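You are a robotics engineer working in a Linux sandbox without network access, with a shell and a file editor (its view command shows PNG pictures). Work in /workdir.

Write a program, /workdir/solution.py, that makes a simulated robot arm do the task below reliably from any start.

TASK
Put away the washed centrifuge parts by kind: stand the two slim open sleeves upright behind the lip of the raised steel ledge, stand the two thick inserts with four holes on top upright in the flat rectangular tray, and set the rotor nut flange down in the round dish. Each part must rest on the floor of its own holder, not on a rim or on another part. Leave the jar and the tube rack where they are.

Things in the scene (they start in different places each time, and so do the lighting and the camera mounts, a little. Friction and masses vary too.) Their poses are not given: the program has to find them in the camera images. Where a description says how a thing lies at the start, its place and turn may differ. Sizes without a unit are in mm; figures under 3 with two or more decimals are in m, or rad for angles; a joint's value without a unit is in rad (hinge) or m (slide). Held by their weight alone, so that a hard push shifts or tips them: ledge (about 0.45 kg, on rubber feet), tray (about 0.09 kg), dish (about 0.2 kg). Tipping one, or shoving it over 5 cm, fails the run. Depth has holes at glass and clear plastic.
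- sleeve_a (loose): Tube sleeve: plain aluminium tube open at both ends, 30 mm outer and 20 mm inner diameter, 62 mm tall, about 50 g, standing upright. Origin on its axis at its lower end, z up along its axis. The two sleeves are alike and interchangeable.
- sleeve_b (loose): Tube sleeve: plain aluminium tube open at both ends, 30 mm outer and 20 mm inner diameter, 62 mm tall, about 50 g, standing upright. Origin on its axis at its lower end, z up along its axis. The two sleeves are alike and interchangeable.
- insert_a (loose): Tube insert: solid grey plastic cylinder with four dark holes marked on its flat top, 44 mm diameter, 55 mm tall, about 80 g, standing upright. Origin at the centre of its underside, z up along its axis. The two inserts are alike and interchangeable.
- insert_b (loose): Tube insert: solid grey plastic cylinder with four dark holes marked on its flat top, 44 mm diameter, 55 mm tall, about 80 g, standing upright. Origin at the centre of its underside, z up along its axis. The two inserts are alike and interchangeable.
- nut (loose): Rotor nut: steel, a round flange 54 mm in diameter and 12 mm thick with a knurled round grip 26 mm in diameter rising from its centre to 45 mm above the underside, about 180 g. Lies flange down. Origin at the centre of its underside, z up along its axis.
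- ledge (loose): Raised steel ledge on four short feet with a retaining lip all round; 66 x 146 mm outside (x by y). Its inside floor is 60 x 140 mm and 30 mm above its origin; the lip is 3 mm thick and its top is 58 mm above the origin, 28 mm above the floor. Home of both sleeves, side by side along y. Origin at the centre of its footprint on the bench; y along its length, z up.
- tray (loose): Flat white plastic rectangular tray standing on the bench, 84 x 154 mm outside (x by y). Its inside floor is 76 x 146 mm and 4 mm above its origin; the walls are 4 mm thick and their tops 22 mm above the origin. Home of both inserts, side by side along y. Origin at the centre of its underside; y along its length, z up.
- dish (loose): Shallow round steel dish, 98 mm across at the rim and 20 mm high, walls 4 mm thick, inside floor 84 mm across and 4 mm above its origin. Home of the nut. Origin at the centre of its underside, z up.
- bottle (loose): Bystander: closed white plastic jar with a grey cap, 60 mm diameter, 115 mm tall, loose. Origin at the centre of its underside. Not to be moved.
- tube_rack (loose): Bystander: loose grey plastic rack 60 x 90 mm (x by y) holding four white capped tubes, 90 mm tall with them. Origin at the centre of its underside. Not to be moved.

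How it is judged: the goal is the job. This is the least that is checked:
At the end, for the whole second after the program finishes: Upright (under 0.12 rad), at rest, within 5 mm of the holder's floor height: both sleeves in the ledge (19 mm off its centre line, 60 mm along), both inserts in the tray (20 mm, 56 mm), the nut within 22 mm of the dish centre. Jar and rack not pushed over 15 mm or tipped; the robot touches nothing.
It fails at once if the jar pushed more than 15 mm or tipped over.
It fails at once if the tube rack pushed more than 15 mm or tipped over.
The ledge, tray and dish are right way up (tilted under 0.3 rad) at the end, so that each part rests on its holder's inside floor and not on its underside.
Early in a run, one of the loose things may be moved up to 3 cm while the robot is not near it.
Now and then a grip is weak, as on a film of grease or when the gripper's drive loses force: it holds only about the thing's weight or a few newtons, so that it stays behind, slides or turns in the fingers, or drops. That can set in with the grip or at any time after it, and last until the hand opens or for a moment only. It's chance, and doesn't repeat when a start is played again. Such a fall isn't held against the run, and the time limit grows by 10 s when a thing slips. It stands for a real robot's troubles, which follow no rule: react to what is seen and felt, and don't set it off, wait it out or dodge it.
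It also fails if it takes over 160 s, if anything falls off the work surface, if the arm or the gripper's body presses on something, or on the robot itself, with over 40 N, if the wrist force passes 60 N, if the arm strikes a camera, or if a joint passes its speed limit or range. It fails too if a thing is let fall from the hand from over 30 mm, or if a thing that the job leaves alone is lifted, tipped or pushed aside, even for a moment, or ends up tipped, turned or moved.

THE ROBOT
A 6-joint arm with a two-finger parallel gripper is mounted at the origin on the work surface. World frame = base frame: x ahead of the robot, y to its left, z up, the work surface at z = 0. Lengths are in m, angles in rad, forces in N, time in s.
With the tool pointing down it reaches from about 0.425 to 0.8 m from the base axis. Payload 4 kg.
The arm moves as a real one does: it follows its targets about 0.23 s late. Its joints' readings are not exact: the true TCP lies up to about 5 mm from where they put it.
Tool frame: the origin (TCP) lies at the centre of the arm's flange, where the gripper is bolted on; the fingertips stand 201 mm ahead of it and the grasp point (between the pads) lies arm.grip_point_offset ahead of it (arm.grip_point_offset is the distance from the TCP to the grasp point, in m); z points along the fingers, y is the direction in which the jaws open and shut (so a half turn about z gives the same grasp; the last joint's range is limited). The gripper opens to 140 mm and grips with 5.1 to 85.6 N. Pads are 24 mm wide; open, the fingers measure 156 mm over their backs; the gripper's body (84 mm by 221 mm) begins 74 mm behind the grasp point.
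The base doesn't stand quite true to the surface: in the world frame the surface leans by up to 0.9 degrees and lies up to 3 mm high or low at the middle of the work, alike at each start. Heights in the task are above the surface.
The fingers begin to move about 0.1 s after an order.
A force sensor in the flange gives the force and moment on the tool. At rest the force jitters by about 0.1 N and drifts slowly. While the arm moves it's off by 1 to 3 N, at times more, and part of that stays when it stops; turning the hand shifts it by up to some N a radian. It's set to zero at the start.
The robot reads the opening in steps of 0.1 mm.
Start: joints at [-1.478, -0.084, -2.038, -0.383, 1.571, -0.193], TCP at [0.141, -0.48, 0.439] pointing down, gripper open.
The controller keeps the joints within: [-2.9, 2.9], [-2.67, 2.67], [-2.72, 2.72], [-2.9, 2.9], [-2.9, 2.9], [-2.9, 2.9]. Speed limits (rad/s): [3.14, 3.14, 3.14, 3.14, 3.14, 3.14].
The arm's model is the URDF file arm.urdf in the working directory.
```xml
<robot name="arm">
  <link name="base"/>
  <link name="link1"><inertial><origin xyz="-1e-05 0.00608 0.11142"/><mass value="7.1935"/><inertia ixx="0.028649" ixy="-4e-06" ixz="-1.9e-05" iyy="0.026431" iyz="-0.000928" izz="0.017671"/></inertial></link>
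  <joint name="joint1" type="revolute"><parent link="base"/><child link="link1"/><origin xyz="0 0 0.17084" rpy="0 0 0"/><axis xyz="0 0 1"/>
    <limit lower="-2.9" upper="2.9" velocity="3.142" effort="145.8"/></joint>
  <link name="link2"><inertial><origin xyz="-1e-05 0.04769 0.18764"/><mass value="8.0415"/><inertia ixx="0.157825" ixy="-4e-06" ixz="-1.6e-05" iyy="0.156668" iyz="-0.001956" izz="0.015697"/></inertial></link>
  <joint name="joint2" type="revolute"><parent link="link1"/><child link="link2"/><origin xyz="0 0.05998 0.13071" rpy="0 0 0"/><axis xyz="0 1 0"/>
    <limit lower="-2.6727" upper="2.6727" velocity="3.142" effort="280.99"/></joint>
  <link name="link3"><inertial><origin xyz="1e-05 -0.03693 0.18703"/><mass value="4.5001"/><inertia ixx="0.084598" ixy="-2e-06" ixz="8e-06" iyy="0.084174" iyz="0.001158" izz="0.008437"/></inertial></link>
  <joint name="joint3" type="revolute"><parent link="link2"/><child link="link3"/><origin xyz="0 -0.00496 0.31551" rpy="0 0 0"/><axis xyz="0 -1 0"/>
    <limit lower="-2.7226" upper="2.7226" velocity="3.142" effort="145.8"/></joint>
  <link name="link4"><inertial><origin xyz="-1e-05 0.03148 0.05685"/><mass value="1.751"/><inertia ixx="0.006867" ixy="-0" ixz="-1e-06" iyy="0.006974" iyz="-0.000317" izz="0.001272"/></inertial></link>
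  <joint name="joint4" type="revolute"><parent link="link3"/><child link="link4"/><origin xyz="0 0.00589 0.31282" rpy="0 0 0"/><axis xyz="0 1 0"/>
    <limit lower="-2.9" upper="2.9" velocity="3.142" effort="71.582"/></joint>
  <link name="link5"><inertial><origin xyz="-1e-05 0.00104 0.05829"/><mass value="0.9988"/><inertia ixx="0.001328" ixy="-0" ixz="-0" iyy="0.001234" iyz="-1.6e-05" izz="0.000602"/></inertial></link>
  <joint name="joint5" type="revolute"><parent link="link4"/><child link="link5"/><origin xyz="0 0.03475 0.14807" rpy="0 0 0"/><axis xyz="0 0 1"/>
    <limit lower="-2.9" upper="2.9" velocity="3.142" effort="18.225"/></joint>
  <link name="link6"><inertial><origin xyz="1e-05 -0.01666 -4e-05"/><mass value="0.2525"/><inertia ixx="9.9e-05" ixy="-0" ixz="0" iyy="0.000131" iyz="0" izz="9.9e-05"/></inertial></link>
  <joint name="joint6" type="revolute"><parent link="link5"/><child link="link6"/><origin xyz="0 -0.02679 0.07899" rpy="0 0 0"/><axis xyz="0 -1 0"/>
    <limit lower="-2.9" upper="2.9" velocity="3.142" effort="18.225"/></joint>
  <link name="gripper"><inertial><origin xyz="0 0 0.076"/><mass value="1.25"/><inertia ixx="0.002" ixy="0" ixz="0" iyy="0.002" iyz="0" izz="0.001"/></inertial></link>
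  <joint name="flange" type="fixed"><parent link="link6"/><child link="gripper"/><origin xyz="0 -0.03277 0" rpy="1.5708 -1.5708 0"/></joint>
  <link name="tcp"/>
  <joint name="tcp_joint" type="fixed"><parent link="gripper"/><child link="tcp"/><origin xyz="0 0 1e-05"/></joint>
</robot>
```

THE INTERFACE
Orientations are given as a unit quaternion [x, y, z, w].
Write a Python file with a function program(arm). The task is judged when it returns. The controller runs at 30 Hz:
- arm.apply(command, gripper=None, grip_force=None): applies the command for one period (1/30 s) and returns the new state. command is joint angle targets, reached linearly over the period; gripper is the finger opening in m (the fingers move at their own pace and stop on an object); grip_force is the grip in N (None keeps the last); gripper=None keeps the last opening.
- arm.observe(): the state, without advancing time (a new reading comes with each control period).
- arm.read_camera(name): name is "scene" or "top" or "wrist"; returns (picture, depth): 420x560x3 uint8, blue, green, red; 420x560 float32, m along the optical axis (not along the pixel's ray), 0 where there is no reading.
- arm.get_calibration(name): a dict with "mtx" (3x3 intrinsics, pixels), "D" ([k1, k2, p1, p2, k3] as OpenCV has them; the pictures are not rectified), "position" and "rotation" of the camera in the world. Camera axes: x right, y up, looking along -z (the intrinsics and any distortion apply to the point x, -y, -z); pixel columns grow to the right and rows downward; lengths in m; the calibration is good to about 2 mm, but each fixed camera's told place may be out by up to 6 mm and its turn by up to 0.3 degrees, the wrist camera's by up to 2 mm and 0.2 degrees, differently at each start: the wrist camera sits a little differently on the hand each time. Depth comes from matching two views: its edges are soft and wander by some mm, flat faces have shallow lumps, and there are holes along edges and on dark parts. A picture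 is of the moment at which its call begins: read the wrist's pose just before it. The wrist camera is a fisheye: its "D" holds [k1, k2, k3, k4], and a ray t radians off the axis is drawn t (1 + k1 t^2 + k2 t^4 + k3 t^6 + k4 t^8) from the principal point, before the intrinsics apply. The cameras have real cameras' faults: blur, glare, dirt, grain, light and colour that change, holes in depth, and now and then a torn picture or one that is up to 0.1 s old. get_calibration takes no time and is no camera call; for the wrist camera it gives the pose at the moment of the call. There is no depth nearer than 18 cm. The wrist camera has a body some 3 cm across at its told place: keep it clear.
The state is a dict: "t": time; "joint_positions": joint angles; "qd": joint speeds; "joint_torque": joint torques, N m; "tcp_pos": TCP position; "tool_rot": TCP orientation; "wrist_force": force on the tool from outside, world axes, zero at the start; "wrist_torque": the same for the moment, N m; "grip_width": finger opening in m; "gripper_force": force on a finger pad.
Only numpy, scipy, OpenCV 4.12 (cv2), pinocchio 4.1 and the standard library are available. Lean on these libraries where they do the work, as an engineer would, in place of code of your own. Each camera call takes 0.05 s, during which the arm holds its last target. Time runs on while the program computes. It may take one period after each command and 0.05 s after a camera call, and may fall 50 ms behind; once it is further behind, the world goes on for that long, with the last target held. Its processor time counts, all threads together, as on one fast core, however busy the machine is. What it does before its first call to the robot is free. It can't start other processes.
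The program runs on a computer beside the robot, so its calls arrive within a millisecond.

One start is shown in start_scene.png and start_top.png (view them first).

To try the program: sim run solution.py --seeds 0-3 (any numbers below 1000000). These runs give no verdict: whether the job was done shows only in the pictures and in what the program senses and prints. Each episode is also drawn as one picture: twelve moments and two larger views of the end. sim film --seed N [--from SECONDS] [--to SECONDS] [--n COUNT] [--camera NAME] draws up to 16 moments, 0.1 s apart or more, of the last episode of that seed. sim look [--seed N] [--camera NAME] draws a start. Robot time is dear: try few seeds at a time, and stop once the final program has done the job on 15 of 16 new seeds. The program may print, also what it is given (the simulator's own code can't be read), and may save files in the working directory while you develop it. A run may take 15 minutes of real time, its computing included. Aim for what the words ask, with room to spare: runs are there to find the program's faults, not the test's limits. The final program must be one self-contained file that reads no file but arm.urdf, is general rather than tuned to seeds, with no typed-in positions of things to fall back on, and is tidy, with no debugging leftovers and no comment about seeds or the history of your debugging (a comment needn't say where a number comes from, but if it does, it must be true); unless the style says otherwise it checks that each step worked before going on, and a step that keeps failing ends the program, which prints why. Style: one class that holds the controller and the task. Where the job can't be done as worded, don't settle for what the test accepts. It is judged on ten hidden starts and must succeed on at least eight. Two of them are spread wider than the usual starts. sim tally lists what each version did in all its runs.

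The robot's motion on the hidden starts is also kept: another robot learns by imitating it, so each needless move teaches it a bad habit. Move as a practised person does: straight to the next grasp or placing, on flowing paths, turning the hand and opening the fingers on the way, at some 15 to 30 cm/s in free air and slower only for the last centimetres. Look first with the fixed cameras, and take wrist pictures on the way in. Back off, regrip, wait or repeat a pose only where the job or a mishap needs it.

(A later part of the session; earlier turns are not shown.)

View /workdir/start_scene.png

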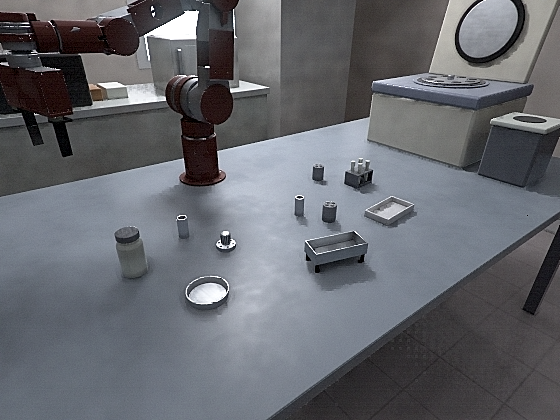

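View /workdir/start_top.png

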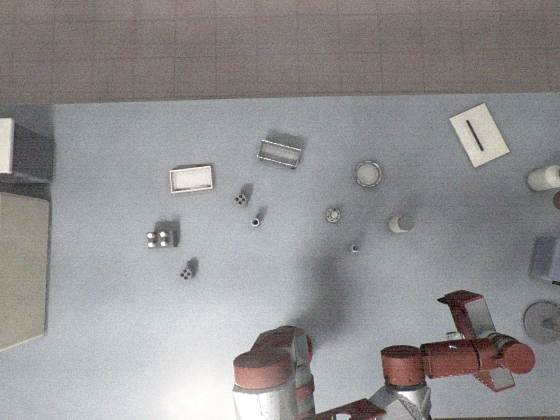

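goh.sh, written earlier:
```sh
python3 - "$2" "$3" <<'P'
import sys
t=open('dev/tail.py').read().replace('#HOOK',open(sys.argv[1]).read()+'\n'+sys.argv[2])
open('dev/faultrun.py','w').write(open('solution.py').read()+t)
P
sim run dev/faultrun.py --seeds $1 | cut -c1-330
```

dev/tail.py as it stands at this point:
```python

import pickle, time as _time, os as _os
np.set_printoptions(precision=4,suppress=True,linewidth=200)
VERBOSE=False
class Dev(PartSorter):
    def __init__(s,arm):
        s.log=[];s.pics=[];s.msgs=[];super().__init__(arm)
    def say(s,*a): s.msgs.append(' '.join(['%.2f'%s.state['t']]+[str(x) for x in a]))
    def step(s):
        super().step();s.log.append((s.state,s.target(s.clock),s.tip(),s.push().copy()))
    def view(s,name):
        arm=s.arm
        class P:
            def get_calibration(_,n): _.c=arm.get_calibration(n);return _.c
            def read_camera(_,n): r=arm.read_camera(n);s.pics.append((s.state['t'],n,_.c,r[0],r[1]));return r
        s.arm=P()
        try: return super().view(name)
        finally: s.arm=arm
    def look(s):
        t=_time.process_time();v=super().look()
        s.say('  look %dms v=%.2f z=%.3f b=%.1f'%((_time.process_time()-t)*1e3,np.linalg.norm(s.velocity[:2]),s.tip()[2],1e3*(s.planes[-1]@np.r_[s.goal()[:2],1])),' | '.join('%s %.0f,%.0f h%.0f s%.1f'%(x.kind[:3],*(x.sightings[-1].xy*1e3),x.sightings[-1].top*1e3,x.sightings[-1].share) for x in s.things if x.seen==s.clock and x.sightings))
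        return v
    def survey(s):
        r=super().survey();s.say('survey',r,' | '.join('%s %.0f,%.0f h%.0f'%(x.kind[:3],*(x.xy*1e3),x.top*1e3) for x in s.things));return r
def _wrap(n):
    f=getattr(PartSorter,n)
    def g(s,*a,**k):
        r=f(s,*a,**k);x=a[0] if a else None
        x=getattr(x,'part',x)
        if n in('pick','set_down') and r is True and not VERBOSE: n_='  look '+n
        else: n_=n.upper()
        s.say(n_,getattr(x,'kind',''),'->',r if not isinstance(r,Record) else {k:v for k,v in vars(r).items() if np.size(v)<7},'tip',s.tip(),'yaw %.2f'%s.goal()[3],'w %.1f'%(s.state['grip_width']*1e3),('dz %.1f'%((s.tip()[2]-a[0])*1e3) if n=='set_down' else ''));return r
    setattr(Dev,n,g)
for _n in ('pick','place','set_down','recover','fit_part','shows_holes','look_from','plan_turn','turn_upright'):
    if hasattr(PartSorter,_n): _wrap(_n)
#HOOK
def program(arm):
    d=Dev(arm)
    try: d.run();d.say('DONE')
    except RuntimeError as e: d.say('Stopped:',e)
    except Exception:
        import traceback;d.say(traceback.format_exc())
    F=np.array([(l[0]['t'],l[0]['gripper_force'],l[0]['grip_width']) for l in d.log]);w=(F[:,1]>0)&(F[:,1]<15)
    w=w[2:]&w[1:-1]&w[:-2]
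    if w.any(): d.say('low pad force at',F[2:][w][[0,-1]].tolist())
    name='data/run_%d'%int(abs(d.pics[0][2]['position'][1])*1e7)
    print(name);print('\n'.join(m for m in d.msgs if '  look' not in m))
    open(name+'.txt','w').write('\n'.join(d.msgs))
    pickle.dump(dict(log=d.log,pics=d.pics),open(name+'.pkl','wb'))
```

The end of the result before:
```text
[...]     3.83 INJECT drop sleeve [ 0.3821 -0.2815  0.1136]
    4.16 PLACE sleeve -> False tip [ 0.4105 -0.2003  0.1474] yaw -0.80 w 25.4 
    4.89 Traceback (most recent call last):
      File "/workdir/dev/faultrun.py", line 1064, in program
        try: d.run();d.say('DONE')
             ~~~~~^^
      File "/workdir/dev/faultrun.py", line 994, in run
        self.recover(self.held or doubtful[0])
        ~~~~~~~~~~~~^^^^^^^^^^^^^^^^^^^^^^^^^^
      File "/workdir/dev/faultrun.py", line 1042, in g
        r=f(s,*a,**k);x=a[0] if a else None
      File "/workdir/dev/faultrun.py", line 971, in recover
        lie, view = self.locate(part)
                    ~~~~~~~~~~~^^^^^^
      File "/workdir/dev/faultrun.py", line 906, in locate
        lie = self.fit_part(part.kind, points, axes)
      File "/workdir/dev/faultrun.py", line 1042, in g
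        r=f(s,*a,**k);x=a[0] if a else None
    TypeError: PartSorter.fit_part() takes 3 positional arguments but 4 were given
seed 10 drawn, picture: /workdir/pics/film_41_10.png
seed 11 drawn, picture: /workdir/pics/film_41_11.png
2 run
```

```bash
cd /workdir; wc -l solution.py; sed -i "s/        r=f(s,\*a,\*\*k);x/        r=f(*a,**k) if n=='fit_part' else f(s,*a,**k);x/" dev/tail.py
sh dev/goh.sh 10-11 dev/hook_drop.py "KINDS=('sleeve','insert','nut');WHEN=lambda s:np.linalg.norm(s.velocity[:2])>.2"
```

```text
1014 solution.py
seed 10: ran (32.72 s, 1.55 s of it while the program computed)
  peaks (forces smoothed over 0.04 s; joint_speed as a share of its limit): {'wrist_N': 7.59, 'joint_speed': 0.81}
  printed:
    data/run_153551
    0.07 survey True jar 550,-524 h116 | rac 459,436 h65 | led 633,221 h49 | ins 445,100 h61 | ins 433,-273 h57 | sle 502,299 h58 | sle 433,-31 h59 | nut 525,-31 h39 | tra 651,-244 h19 | dis 703,14 h15
    4.13 INJECT drop insert [ 0.4692 -0.2745  0.0916]
    4.52 PLACE insert -> False tip [ 0.5671 -0.2786  0.1039] yaw -0.70 w 29.9 
    7.27 LOOK_FROM  -> None tip [ 0.4788 -0.3037  0.1377] yaw -0.57 w 58.0 
    7.27 FIT_PART  -> {'centre': array([ 0.5016, -0.3201,  0.0681]), 'axis': array([ 0.1191, -0.12  ,  0.9856]), 'error': np.float64(0.00265271469939005)} tip [ 0.4788 -0.3037  0.1377] yaw -0.57 w 58.0 
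    7.47 FIT_PART  -> {'centre': array([ 0.4956, -0.3151,  0.0146]), 'axis': array([ 0.094 , -0.0766, -0.9926]), 'error': np.float64(0.0018288357790750243)} tip [ 0.4788 -0.304   0.1366] yaw -0.57 w 58.0 
    7.67 FIT_PART  -> {'centre': array([ 0.4954, -0.3148,  0.021 ]), 'axis': array([ 0.6702,  0.7422, -0.0016]), 'error': np.float64(0.0005661079857534751)} tip [ 0.4787 -0.304   0.1362] yaw -0.57 w 58.0 
    7.88 FIT_PART  -> {'centre': array([ 0.4997, -0.3193,  0.0684]), 'axis': array([ 0.0992, -0.0882,  0.9912]), 'error': np.float64(0.002563443781003094)} tip [ 0.4786 -0.3039  0.1359] yaw -0.57 w 58.0 
    8.07 FIT_PART  -> {'centre': array([ 0.5002, -0.319 ,  0.0683]), 'axis': array([ 0.1142, -0.0799,  0.9902]), 'error': np.float64(0.0028379392722008207)} tip [ 0.4785 -0.3039  0.1359] yaw -0.57 w 58.0 
    8.28 FIT_PART  -> {'centre': array([ 0.4933, -0.314 ,  0.015 ]), 'axis': array([ 0.2682, -0.2663,  0.9258]), 'error': np.float64(0.0019278816729425673)} tip [ 0.4785 -0.3039  0.1358] yaw -0.57 w 58.0 
    8.49 FIT_PART  -> {'centre': array([ 0.4949, -0.3152,  0.021 ]), 'axis': array([ 0.6807,  0.7326, -0.0051]), 'error': np.float64(0.0005492725088960469)} tip [ 0.4785 -0.3039  0.1358] yaw -0.57 w 58.0 
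    8.69 FIT_PART  -> {'centre': array([ 0.5002, -0.3202,  0.0682]), 'axis': array([ 0.1139, -0.1056,  0.9879]), 'error': np.float64(0.002550787451720552)} tip [ 0.4785 -0.3039  0.1358] yaw -0.57 w 58.0 
    8.90 FIT_PART  -> {'centre': array([ 0.4984, -0.3172,  0.0685]), 'axis': array([ 0.0597, -0.0538,  0.9968]), 'error': np.float64(0.002895578991868016)} tip [ 0.4785 -0.3039  0.1358] yaw -0.57 w 58.0 
    9.12 FIT_PART  -> {'centre': array([ 0.4939, -0.3144,  0.0148]), 'axis': array([-0.1563,  0.1417, -0.9775]), 'error': np.float64(0.0018537154888602792)} tip [ 0.4785 -0.3039  0.1358] yaw -0.57 w 58.0 
    9.32 FIT_PART  -> {'centre': array([ 0.4948, -0.3146,  0.0145]), 'axis': array([ 0.0454, -0.0432,  0.998 ]), 'error': np.float64(0.0016271200928242395)} tip [ 0.4785 -0.3039  0.1358] yaw -0.57 w 58.0 
    9.32 SHOWS_HOLES  -> True tip [ 0.4785 -0.3039  0.1358] yaw -0.57 w 58.0 
    9.32 RECOVER insert -> None tip [ 0.4785 -0.3039  0.1358] yaw -0.57 w 58.0 
    10.85 PICK insert -> False tip [ 0.4957 -0.3161  0.0738] yaw -0.57 w 68.0 
    11.97 FIT_PART  -> {'centre': array([ 0.4971, -0.3129,  0.021 ]), 'axis': array([ 0.6884,  0.7253, -0.0024]), 'error': np.float64(0.0005903901631872134)} tip [ 0.4939 -0.3162  0.1332] yaw -0.57 w 72.0 
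    12.12 FIT_PART  -> {'centre': array([ 0.4951, -0.3155,  0.0211]), 'axis': array([ 0.6851,  0.7284, -0.0056]), 'error': np.float64(0.000579393917875811)} tip [ 0.494  -0.3163  0.1341] yaw -0.57 w 72.0 
    12.27 FIT_PART  -> {'centre': array([ 0.5025, -0.3209,  0.0679]), 'axis': array([ 0.13  , -0.1256,  0.9835]), 'error': np.float64(0.0026949391188875564)} tip [ 0.494  -0.3165  0.1345] yaw -0.57 w 72.0 
    12.47 FIT_PART  -> {'centre': array([ 0.4936, -0.315 ,  0.0148]), 'axis': array([-0.1628,  0.1148, -0.98  ]), 'error': np.float64(0.001799542077369768)} tip [ 0.4941 -0.3166  0.1348] yaw -0.57 w 72.0 
    12.67 FIT_PART  -> {'centre': array([ 0.494 , -0.3142,  0.0149]), 'axis': array([ 0.2224, -0.2049,  0.9532]), 'error': np.float64(0.0017305817967459836)} tip [ 0.4941 -0.3166  0.1349] yaw -0.57 w 72.0 
    12.67 PLAN_TURN insert -> {'pose': array([ 0.4927, -0.313 ,  0.006 , -0.7447,  0.1536]), 'turn': np.float64(-0.3072178355873777), 'width': 0.044, 'gap': 0.012, 'cost': np.float64(-3.546562477763318), 'spot': array([ 0.5084, -0.3187]), 'axis': array([ 0., -0.,  1.]), 'end': array([ 0.5092, -0.3192,  0.0185, -0.56  , -0.1536])
    13.98 FIT_PART  -> {'centre': array([ 0.4936, -0.3133,  0.0151]), 'axis': array([ 0.258 , -0.237 ,  0.9366]), 'error': np.float64(0.001621637095092476)} tip [ 0.5009 -0.3205  0.0777] yaw -0.74 w 68.0 
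    15.30 TURN_UPRIGHT insert -> None tip [ 0.4927 -0.3125  0.0076] yaw -0.74 w 54.9 
    15.30 RECOVER insert -> None tip [ 0.4927 -0.3125  0.0076] yaw -0.74 w 54.9 
    17.97 LOOK_FROM  -> None tip [ 0.4585 -0.2907  0.1373] yaw -0.57 w 59.0 
    17.97 FIT_PART  -> {'centre': array([ 0.4957, -0.3147,  0.0211]), 'axis': array([0.6573, 0.7534, 0.0177]), 'error': np.float64(0.0005787735894924578)} tip [ 0.4585 -0.2907  0.1373] yaw -0.57 w 59.0 
    18.12 FIT_PART  -> {'centre': array([ 0.4955, -0.3146,  0.021 ]), 'axis': array([0.6586, 0.7524, 0.0088]), 'error': np.float64(0.0004880345246222745)} tip [ 0.4588 -0.291   0.1366] yaw -0.57 w 59.0 
    18.12 PLAN_TURN insert -> {'pose': array([ 0.4901, -0.3207,  0.0132,  0.8518,  0.781 ]), 'turn': np.float64(-1.5620126484873078), 'width': 0.044, 'gap': 0.012, 'cost': np.float64(-3.1747488635897976), 'spot': array([ 0.4745, -0.2975]), 'axis': array([ 0., -0.,  1.]), 'end': array([ 0.4786, -0.2909,  0.0193,  1.0108, -0.781 ]
    20.73 FIT_PART  -> {'centre': array([ 0.4951, -0.317 ,  0.0211]), 'axis': array([0.6803, 0.7329, 0.0009]), 'error': np.float64(0.0004717015705839947)} tip [ 0.5231 -0.2839  0.0651] yaw 0.85 w 68.0 
    26.34 TURN_UPRIGHT insert -> None tip [ 0.4787 -0.2909  0.0188] yaw 1.01 w 65.4 
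    26.34 RECOVER insert -> None tip [ 0.4787 -0.2909  0.0188] yaw 1.01 w 65.4 
    29.98 LOOK_FROM  -> None tip [ 0.4447 -0.2702  0.1375] yaw -0.55 w 69.4 
    29.98 FIT_PART  -> {'centre': array([ 0.4724, -0.2983,  0.0271]), 'axis': array([0.0001, 0.0036, 1.    ]), 'error': np.float64(0.0006379415105230539)} tip [ 0.4447 -0.2702  0.1375] yaw -0.55 w 69.4 
    30.18 FIT_PART  -> {'centre': array([ 0.4729, -0.2987,  0.0272]), 'axis': array([0.0019, 0.0011, 1.    ]), 'error': np.float64(0.0005640352572714378)} tip [ 0.4451 -0.2704  0.1364] yaw -0.55 w 69.4 
    30.18 SHOWS_HOLES  -> False tip [ 0.4451 -0.2704  0.1364] yaw -0.55 w 69.4 
    30.18 PLAN_TURN insert -> {'pose': array([ 0.466 , -0.2943,  0.019 , -0.5633,  0.7854]), 'turn': -1.5707963267948966, 'width': 0.044, 'gap': 0.012, 'cost': np.float64(-3.6), 'spot': array([ 0.4745, -0.2975]), 'axis': array([-0.5312, -0.8473,  0.    ]), 'end': array([ 0.4701, -0.3044,  0.0138, -2.1308, -0.7854])} tip [ 0.4451
    31.33 Stopped: the path leaves the arm's reach
seed 11: stopped at 87.22 s: the program stopped with an error, or used up its computing time (87.22 s, 5.15 s of it while the program computed)
  peaks (forces smoothed over 0.04 s; joint_speed as a share of its limit): {'wrist_N': 37.58, 'joint_speed': 0.74}
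  printed:
    data/run_137799
    0.07 survey True jar 431,-476 h115 | rac 483,391 h69 | led 606,351 h50 | ins 564,95 h54 | ins 434,-131 h56 | sle 366,-324 h60 | sle 542,-34 h57 | nut 383,318 h34 | tra 615,-298 h19 | dis 694,53 h14
    3.84 INJECT drop sleeve [ 0.3818 -0.2821  0.1136]
    4.17 PLACE sleeve -> False tip [ 0.4103 -0.2008  0.1473] yaw -0.80 w 25.4 
    4.91 FIT_PART  -> {'centre': array([ 0.4507, -0.2487,  0.0138]), 'axis': array([-0.948 ,  0.3182, -0.0021]), 'error': np.float64(0.0005786503408425365)} tip [ 0.4286 -0.1443  0.1492] yaw -0.80 w 44.0 
    5.12 FIT_PART  -> {'centre': array([ 0.4502, -0.2496,  0.0136]), 'axis': array([-0.945 ,  0.3268,  0.0151]), 'error': np.float64(0.0005653369165932854)} tip [ 0.4289 -0.144   0.1494] yaw -0.80 w 44.0 
    5.12 PLAN_TURN sleeve -> {'pose': array([ 0.4424, -0.2469,  0.0133, -0.333 ,  0.793 ]), 'turn': np.float64(-1.5859441121409), 'width': 0.03, 'gap': 0.012, 'cost': np.float64(-3.548043659476054), 'spot': array([ 0.4588, -0.2447]), 'axis': array([ 0., -0., -1.]), 'end': array([ 0.459 , -0.2443,  0.0227,  1.0808, -0.793 ])} tip
    7.08 FIT_PART  -> {'centre': array([ 0.4528, -0.2511,  0.0135]), 'axis': array([-0.9556,  0.2945,  0.0094]), 'error': np.float64(0.0004803567633129965)} tip [ 0.489  -0.2628  0.0646] yaw -0.33 w 54.0 
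    13.12 TURN_UPRIGHT sleeve -> None tip [ 0.4592 -0.2445  0.0216] yaw 1.08 w 51.1 
    13.12 RECOVER sleeve -> None tip [ 0.4592 -0.2445  0.0216] yaw 1.08 w 51.1 
    16.73 LOOK_FROM  -> None tip [ 0.4244 -0.226   0.1372] yaw -0.49 w 55.2 
    16.73 FIT_PART  -> {'centre': array([ 0.4572, -0.2481,  0.0287]), 'axis': array([-0.0086, -0.0386,  0.9992]), 'error': np.float64(0.0005461784957831632)} tip [ 0.4244 -0.226   0.1372] yaw -0.49 w 55.2 
    16.88 FIT_PART  -> {'centre': array([ 0.4556, -0.2491,  0.029 ]), 'axis': array([0.0449, 0.0171, 0.9988]), 'error': np.float64(0.0008631673861246525)} tip [ 0.4248 -0.2262  0.1363] yaw -0.49 w 55.2 
    16.88 RECOVER sleeve -> None tip [ 0.4248 -0.2262  0.1363] yaw -0.49 w 55.2 
    19.54 INJECT drop insert [ 0.4605 -0.1532  0.093 ]
    19.93 PLACE insert -> False tip [ 0.5273 -0.229   0.1293] yaw -0.40 w 39.5 
    22.46 LOOK_FROM  -> None tip [ 0.5041 -0.1497  0.1372] yaw -0.29 w 58.0 
    22.46 FIT_PART  -> {'centre': array([ 0.5329, -0.1832,  0.021 ]), 'axis': array([0.4469, 0.8945, 0.0069]), 'error': np.float64(0.0005138165228182785)} tip [ 0.5041 -0.1497  0.1372] yaw -0.29 w 58.0 
    22.61 FIT_PART  -> {'centre': array([ 0.5334, -0.1827,  0.0208]), 'axis': array([0.4383, 0.8988, 0.0003]), 'error': np.float64(0.000556057213273526)} tip [ 0.5043 -0.1496  0.1363] yaw -0.29 w 58.0 
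    22.61 PLAN_TURN insert -> {'pose': array([ 0.5304, -0.1889,  0.0116,  1.117 ,  0.6282]), 'turn': np.float64(-1.5705090676905695), 'width': 0.044, 'gap': 0.012, 'cost': np.float64(-3.008819659045275), 'spot': array([ 0.4753, -0.067 ]), 'axis': array([-0.,  0.,  1.]), 'end': array([ 0.4766, -0.0579,  0.0207,  1.4308, -0.9423])
    25.17 FIT_PART  -> {'centre': array([ 0.5369, -0.1833,  0.021 ]), 'axis': array([0.4636, 0.886 , 0.0066]), 'error': np.float64(0.00039985991126369885)} tip [ 0.5492 -0.1518  0.0708] yaw 1.12 w 68.0 
    30.88 TURN_UPRIGHT insert -> None tip [ 0.477  -0.0581  0.0192] yaw 1.43 w 65.3 
    30.88 RECOVER insert -> None tip [ 0.477  -0.0581  0.0192] yaw 1.43 w 65.3 
    34.68 LOOK_FROM  -> None tip [ 0.4376 -0.0533  0.1373] yaw -0.12 w 69.3 
    34.68 FIT_PART  -> {'centre': array([ 0.4741, -0.0703,  0.0272]), 'axis': array([-0.0097, -0.0041,  0.9999]), 'error': np.float64(0.0006505841253138835)} tip [ 0.4376 -0.0533  0.1373] yaw -0.12 w 69.3 
    34.89 FIT_PART  -> {'centre': array([ 0.4747, -0.07  ,  0.0274]), 'axis': array([0.0042, 0.0162, 0.9999]), 'error': np.float64(0.000711545849582971)} tip [ 0.4376 -0.0532  0.1362] yaw -0.12 w 69.3 
    34.89 SHOWS_HOLES  -> True tip [ 0.4376 -0.0532  0.1362] yaw -0.12 w 69.3 
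    34.89 RECOVER insert -> None tip [ 0.4376 -0.0532  0.1362] yaw -0.12 w 69.3 
    39.40 PLACE insert -> True tip [ 0.6185 -0.3338  0.0344] yaw -0.32 w 56.2 
    45.80 PLACE sleeve -> True tip [0.6018 0.3146 0.0666] yaw 0.05 w 42.2 
    49.72 INJECT drop nut [0.4109 0.2935 0.1467]
    50.05 PLACE nut -> False tip [0.4774 0.2383 0.1496] yaw 0.30 w 21.5 
    52.08 LOOK_FROM  -> None tip [0.4414 0.22   0.1364] yaw 0.46 w 40.0 
    52.08 FIT_PART  -> {'centre': array([0.3923, 0.2747, 0.0145]), 'axis': array([-0.8259,  0.4209, -0.3752]), 'error': np.float64(0.0006260065071610477)} tip [0.4414 0.22   0.1364] yaw 0.46 w 40.0 
    52.40 FIT_PART  -> {'centre': array([0.4018, 0.2741, 0.0249]), 'axis': array([-0.8142,  0.4294, -0.3908]), 'error': np.float64(0.0014091161105380182)} tip [0.4418 0.2205 0.135 ] yaw 0.46 w 40.0 
    52.70 FIT_PART  -> {'centre': array([0.4379, 0.2505, 0.0354]), 'axis': array([ 0.8154, -0.428 ,  0.3898]), 'error': np.float64(0.0009730145838462573)} tip [0.4416 0.2205 0.1347] yaw 0.46 w 40.0 
    53.00 FIT_PART  -> {'centre': array([0.3924, 0.2746, 0.0138]), 'axis': array([-0.8172,  0.4169, -0.398 ]), 'error': np.float64(0.0006168581241520581)} tip [0.4416 0.2205 0.1346] yaw 0.46 w 40.0 
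    53.28 FIT_PART  -> {'centre': array([0.4021, 0.2728, 0.0225]), 'axis': array([-0.8206,  0.4093, -0.3988]), 'error': np.float64(0.001391777477412606)} tip [0.4416 0.2205 0.1346] yaw 0.46 w 40.0 
    53.60 FIT_PART  -> {'centre': array([0.4013, 0.2706, 0.0222]), 'axis': array([-0.8227,  0.3997, -0.4042]), 'error': np.float64(0.0012053328494843888)} tip [0.4416 0.2205 0.1346] yaw 0.46 w 40.0 
    53.60 PLAN_TURN nut -> {'pose': array([ 0.4013,  0.2706,  0.0106, -0.4523,  0.    ]), 'turn': 0.0, 'width': 0.026, 'gap': 0.012, 'cost': np.float64(-1.0590931047589924), 'spot': array([0.4235, 0.2259]), 'axis': array([-0.4305,  0.8071, -0.4042]), 'end': array([ 0.4235,  0.2259,  0.0047, -1.0808,  0.    ])} tip [0.4416 0.2205
    55.45 FIT_PART  -> {'centre': array([0.3916, 0.2755, 0.0149]), 'axis': array([-0.8158,  0.4407, -0.3745]), 'error': np.float64(0.0005481178404500159)} tip [0.4017 0.2707 0.0812] yaw -0.45 w 50.0 
    59.97 TURN_UPRIGHT nut -> None tip [0.4239 0.2258 0.0084] yaw -1.08 w 47.3 
    59.97 RECOVER nut -> None tip [0.4239 0.2258 0.0084] yaw -1.08 w 47.3 
    61.27 FIT_PART  -> {'centre': array([0.4324, 0.2059, 0.0437]), 'axis': array([ 0.0087, -0.1785,  0.9839]), 'error': np.float64(0.0030023982503885206)} tip [0.4243 0.226  0.1333] yaw -1.08 w 51.3 
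    61.55 FIT_PART  -> {'centre': array([0.4435, 0.2028, 0.0115]), 'axis': array([ 0.621 , -0.5099, -0.5953]), 'error': np.float64(0.002489910644150955)} tip [0.4247 0.2261 0.1345] yaw -1.08 w 51.3 
    61.83 FIT_PART  -> {'centre': array([0.4236, 0.2248, 0.0139]), 'axis': array([-0.4483,  0.7946, -0.4095]), 'error': np.float64(0.0005843053241198283)} tip [0.4249 0.2262 0.1349] yaw -1.08 w 51.3 
    62.12 FIT_PART  -> {'centre': array([0.4238, 0.2248, 0.014 ]), 'axis': array([-0.4473,  0.8035, -0.3929]), 'error': np.float64(0.00047096103062070627)} tip [0.425  0.2262 0.135 ] yaw -1.08 w 51.3 
    62.12 PLAN_TURN nut -> {'pose': array([ 0.4238,  0.2248,  0.004 , -1.0628,  0.    ]), 'turn': 0.0, 'width': 0.026, 'gap': 0.012, 'cost': np.float64(-1.1348798965078344), 'spot': array([0.4235, 0.2259]), 'axis': array([-0.4328,  0.8114, -0.3929]), 'end': array([ 0.4235,  0.2259,  0.0062, -1.0808,  0.    ])} tip [0.425  0.2262
    63.18 FIT_PART  -> {'centre': array([0.4245, 0.2253, 0.0146]), 'axis': array([-0.4484,  0.8069, -0.3844]), 'error': np.float64(0.00043559939552487853)} tip [0.4244 0.2249 0.0749] yaw -1.06 w 50.0 
    66.73 TURN_UPRIGHT nut -> None tip [0.4245 0.2262 0.0029] yaw -1.08 w 47.3 
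    66.73 RECOVER nut -> None tip [0.4245 0.2262 0.0029] yaw -1.08 w 47.3 
    68.07 FIT_PART  -> {'centre': array([0.424 , 0.2251, 0.014 ]), 'axis': array([-0.4567,  0.7949, -0.3994]), 'error': np.float64(0.0005885057048802267)} tip [0.4235 0.2259 0.1333] yaw -1.08 w 51.3 
    68.37 FIT_PART  -> {'centre': array([0.4289, 0.2161, 0.02  ]), 'axis': array([-0.4516,  0.7734, -0.4448]), 'error': np.float64(0.001315264200550061)} tip [0.424  0.2261 0.1345] yaw -1.08 w 51.3 
    68.66 FIT_PART  -> {'centre': array([0.4287, 0.2158, 0.0193]), 'axis': array([-0.459 ,  0.7688, -0.4453]), 'error': np.float64(0.0011757294989532818)} tip [0.4242 0.2262 0.1349] yaw -1.08 w 51.3 
    68.66 PLAN_TURN nut -> {'pose': array([ 0.4287,  0.2158,  0.0077, -1.0325,  0.    ]), 'turn': 0.0, 'width': 0.026, 'gap': 0.012, 'cost': np.float64(-1.150328762914207), 'spot': array([0.4235, 0.2259]), 'axis': array([-0.4214,  0.79  , -0.4453]), 'end': array([ 0.4235,  0.2259,  0.0049, -1.0808,  0.    ])} tip [0.4242 0.2262 
    69.68 FIT_PART  -> {'centre': array([0.4235, 0.225 , 0.0147]), 'axis': array([-0.452 ,  0.8073, -0.3794]), 'error': np.float64(0.00050118102606702)} tip [0.4293 0.2159 0.0787] yaw -1.03 w 50.0 
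    73.20 TURN_UPRIGHT nut -> None tip [0.4241 0.2261 0.0068] yaw -1.08 w 47.3 
    73.20 RECOVER nut -> None tip [0.4241 0.2261 0.0068] yaw -1.08 w 47.3 
    74.53 FIT_PART  -> {'centre': array([0.4283, 0.215 , 0.0196]), 'axis': array([-0.4355,  0.7808, -0.448 ]), 'error': np.float64(0.0013611241863829941)} tip [0.4221 0.2256 0.1333] yaw -1.08 w 51.3 
    74.83 FIT_PART  -> {'centre': array([0.4238, 0.2245, 0.014 ]), 'axis': array([-0.4602,  0.7867, -0.4115]), 'error': np.float64(0.0004905528879703414)} tip [0.4227 0.2258 0.1345] yaw -1.08 w 51.3 
    75.11 FIT_PART  -> {'centre': array([0.4245, 0.2186, 0.0301]), 'axis': array([-0.4593,  0.7778, -0.4291]), 'error': np.float64(0.001987372428961959)} tip [0.4229 0.2259 0.1349] yaw -1.08 w 51.3 
    75.39 FIT_PART  -> {'centre': array([0.4239, 0.2245, 0.014 ]), 'axis': array([-0.4715,  0.781 , -0.4096]), 'error': np.float64(0.0005473992980837006)} tip [0.423  0.2259 0.135 ] yaw -1.08 w 51.3 
    75.68 FIT_PART  -> {'centre': array([0.4243, 0.218 , 0.0293]), 'axis': array([-0.4504,  0.7839, -0.4272]), 'error': np.float64(0.0017849542977069408)} tip [0.423  0.2259 0.135 ] yaw -1.08 w 51.3 
    75.96 FIT_PART  -> {'centre': array([0.4286, 0.2156, 0.0202]), 'axis': array([-0.4496,  0.7789, -0.4372]), 'error': np.float64(0.001584428558018991)} tip [0.423  0.2258 0.135 ] yaw -1.08 w 51.3 
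    76.24 FIT_PART  -> {'centre': array([0.4208, 0.219 , 0.0168]), 'axis': array([-0.7427,  0.5281, -0.4117]), 'error': np.float64(0.002120910200724531)} tip [0.423  0.2258 0.135 ] yaw -1.08 w 51.3 
    76.53 FIT_PART  -> {'centre': array([0.4288, 0.2159, 0.02  ]), 'axis': array([-0.4381,  0.7858, -0.4367]), 'error': np.float64(0.0014352250499402993)} tip [0.423  0.2258 0.135 ] yaw -1.08 w 51.3 
    76.83 FIT_PART  -> {'centre': array([0.4283, 0.2156, 0.0204]), 'axis': array([-0.4325,  0.7745, -0.4616]), 'error': np.float64(0.0014372973913995572)} tip [0.423  0.2258 0.135 ] yaw -1.08 w 51.3 
    76.83 PLAN_TURN nut -> {'pose': array([ 0.4283,  0.2156,  0.0088, -1.0615,  0.    ]), 'turn': 0.0, 'width': 0.026, 'gap': 0.012, 'cost': np.float64(-1.141621169524988), 'spot': array([0.4235, 0.2259]), 'axis': array([-0.4175,  0.7827, -0.4616]), 'end': array([ 0.4235,  0.2259,  0.005 , -1.0808,  0.    ])} tip [0.423  0.2258 
    77.87 FIT_PART  -> {'centre': array([0.4289, 0.2161, 0.0201]), 'axis': array([-0.4459,  0.7943, -0.4127]), 'error': np.float64(0.0012365386769157456)} tip [0.4289 0.2156 0.0797] yaw -1.06 w 50.0 
    78.68 TURN_UPRIGHT nut -> None tip [0.4308 0.2159 0.0276] yaw -1.06 w 50.1 
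    78.68 RECOVER nut -> None tip [0.4308 0.2159 0.0276] yaw -1.06 w 50.1 
    79.98 FIT_PART  -> {'centre': array([0.4313, 0.2194, 0.0294]), 'axis': array([-0.2143,  0.886 , -0.4112]), 'error': np.float64(0.0018452765842290088)} tip [0.4301 0.2158 0.1332] yaw -1.06 w 54.2 
    80.27 FIT_PART  -> {'centre': array([0.4294, 0.2147, 0.0195]), 'axis': array([-0.2293,  0.8756, -0.4251]), 'error': np.float64(0.0012750599009614047)} tip [0.4304 0.2158 0.1344] yaw -1.06 w 54.2 
    80.54 FIT_PART  -> {'centre': array([0.4266, 0.2248, 0.0142]), 'axis': array([-0.2461,  0.8891, -0.3859]), 'error': np.float64(0.000476388184021171)} tip [0.4307 0.2159 0.1349] yaw -1.06 w 54.2 
    80.83 FIT_PART  -> {'centre': array([0.4287, 0.2146, 0.0198]), 'axis': array([-0.2194,  0.8803, -0.4207]), 'error': np.float64(0.0013802269145338185)} tip [0.4307 0.2159 0.135 ] yaw -1.06 w 54.2 
    81.12 FIT_PART  -> {'centre': array([0.4268, 0.2243, 0.0141]), 'axis': array([-0.2329,  0.8859, -0.4012]), 'error': np.float64(0.0006223049487128833)} tip [0.4308 0.2159 0.135 ] yaw -1.06 w 54.2 
    81.42 FIT_PART  -> {'centre': array([0.4262, 0.2242, 0.014 ]), 'axis': array([-0.2299,  0.8898, -0.3942]), 'error': np.float64(0.0005216831609599487)} tip [0.4308 0.2159 0.135 ] yaw -1.06 w 54.2 
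    81.42 PLAN_TURN nut -> {'pose': array([0.4262, 0.2242, 0.004 , 1.8237, 0.    ]), 'turn': 0.0, 'width': 0.026, 'gap': 0.012, 'cost': np.float64(-1.1981798970831887), 'spot': array([0.4235, 0.2259]), 'axis': array([-0.4325,  0.8109, -0.3942]), 'end': array([0.4235, 0.2259, 0.0063, 2.0608, 0.    ])} tip [0.4308 0.2159 0.135 ] y
    84.68 FIT_PART  -> {'centre': array([0.4299, 0.2284, 0.0334]), 'axis': array([-0.1806,  0.3358, -0.9244]), 'error': np.float64(0.002963092537666535)} tip [0.4271 0.2242 0.0748] yaw 1.82 w 50.0 
    84.68 TURN_UPRIGHT nut -> None tip [0.4271 0.2242 0.0748] yaw 1.82 w 50.0 
    84.68 RECOVER nut -> None tip [0.4271 0.2242 0.0748] yaw 1.82 w 50.0 
    85.80 FIT_PART  -> {'centre': array([0.4308, 0.2238, 0.0146]), 'axis': array([-0.2565,  0.8856, -0.3872]), 'error': np.float64(0.0004991431385519326)} tip [0.4257 0.2242 0.1332] yaw 1.82 w 54.1 
    86.10 FIT_PART  -> {'centre': array([0.4303, 0.2237, 0.0147]), 'axis': array([-0.264 ,  0.8861, -0.3809]), 'error': np.float64(0.0005810330457163352)} tip [0.4259 0.2243 0.1345] yaw 1.82 w 54.1 
    86.10 PLAN_TURN nut -> {'pose': array([0.4303, 0.2237, 0.004 , 1.8603, 0.    ]), 'turn': 0.0, 'width': 0.026, 'gap': 0.012, 'cost': np.float64(-1.18574651419677), 'spot': array([0.4235, 0.2259]), 'axis': array([-0.4351,  0.8158, -0.3809]), 'end': array([0.4235, 0.2259, 0.0059, 2.0608, 0.    ])} tip [0.4259 0.2243 0.1345] yaw
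    87.17 FIT_PART  -> {'centre': array([0.4293, 0.2373, 0.0344]), 'axis': array([-0.2155,  0.8675, -0.4483]), 'error': np.float64(0.002554462871555547)} tip [0.431  0.224  0.0749] yaw 1.86 w 50.0 
    87.17 TURN_UPRIGHT nut -> None tip [0.431  0.224  0.0749] yaw 1.86 w 50.0 
    87.17 RECOVER nut -> None tip [0.431  0.224  0.0749] yaw 1.86 w 50.0 
    87.17 Stopped: the nut is still not in place after 6 recoveries
    87.17 low pad force at [[78.65, 2.984532557543389, 0.050031000000000006], [79.1167, 8.10679996049446e-08, 0.054173000000000006]]Traceback (most recent call last):
      File "/workdir/dev/faultrun.py", line 1074, in program
        pickle.dump(dict(log=d.log,pics=d.pics),open(name+'.pkl','wb'))
        ~~~~~~~~~~~^^^^^^^^^^^^^^^^^^^^^^^^^^^^^^^^^^^^^^^^^^^^^^^^^^^^
    OSError: [Errno 27] File too large
seed 10 drawn, picture: /workdir/pics/film_43_10.png
seed 11 drawn, picture: /workdir/pics/film_43_11.png
2 run
```

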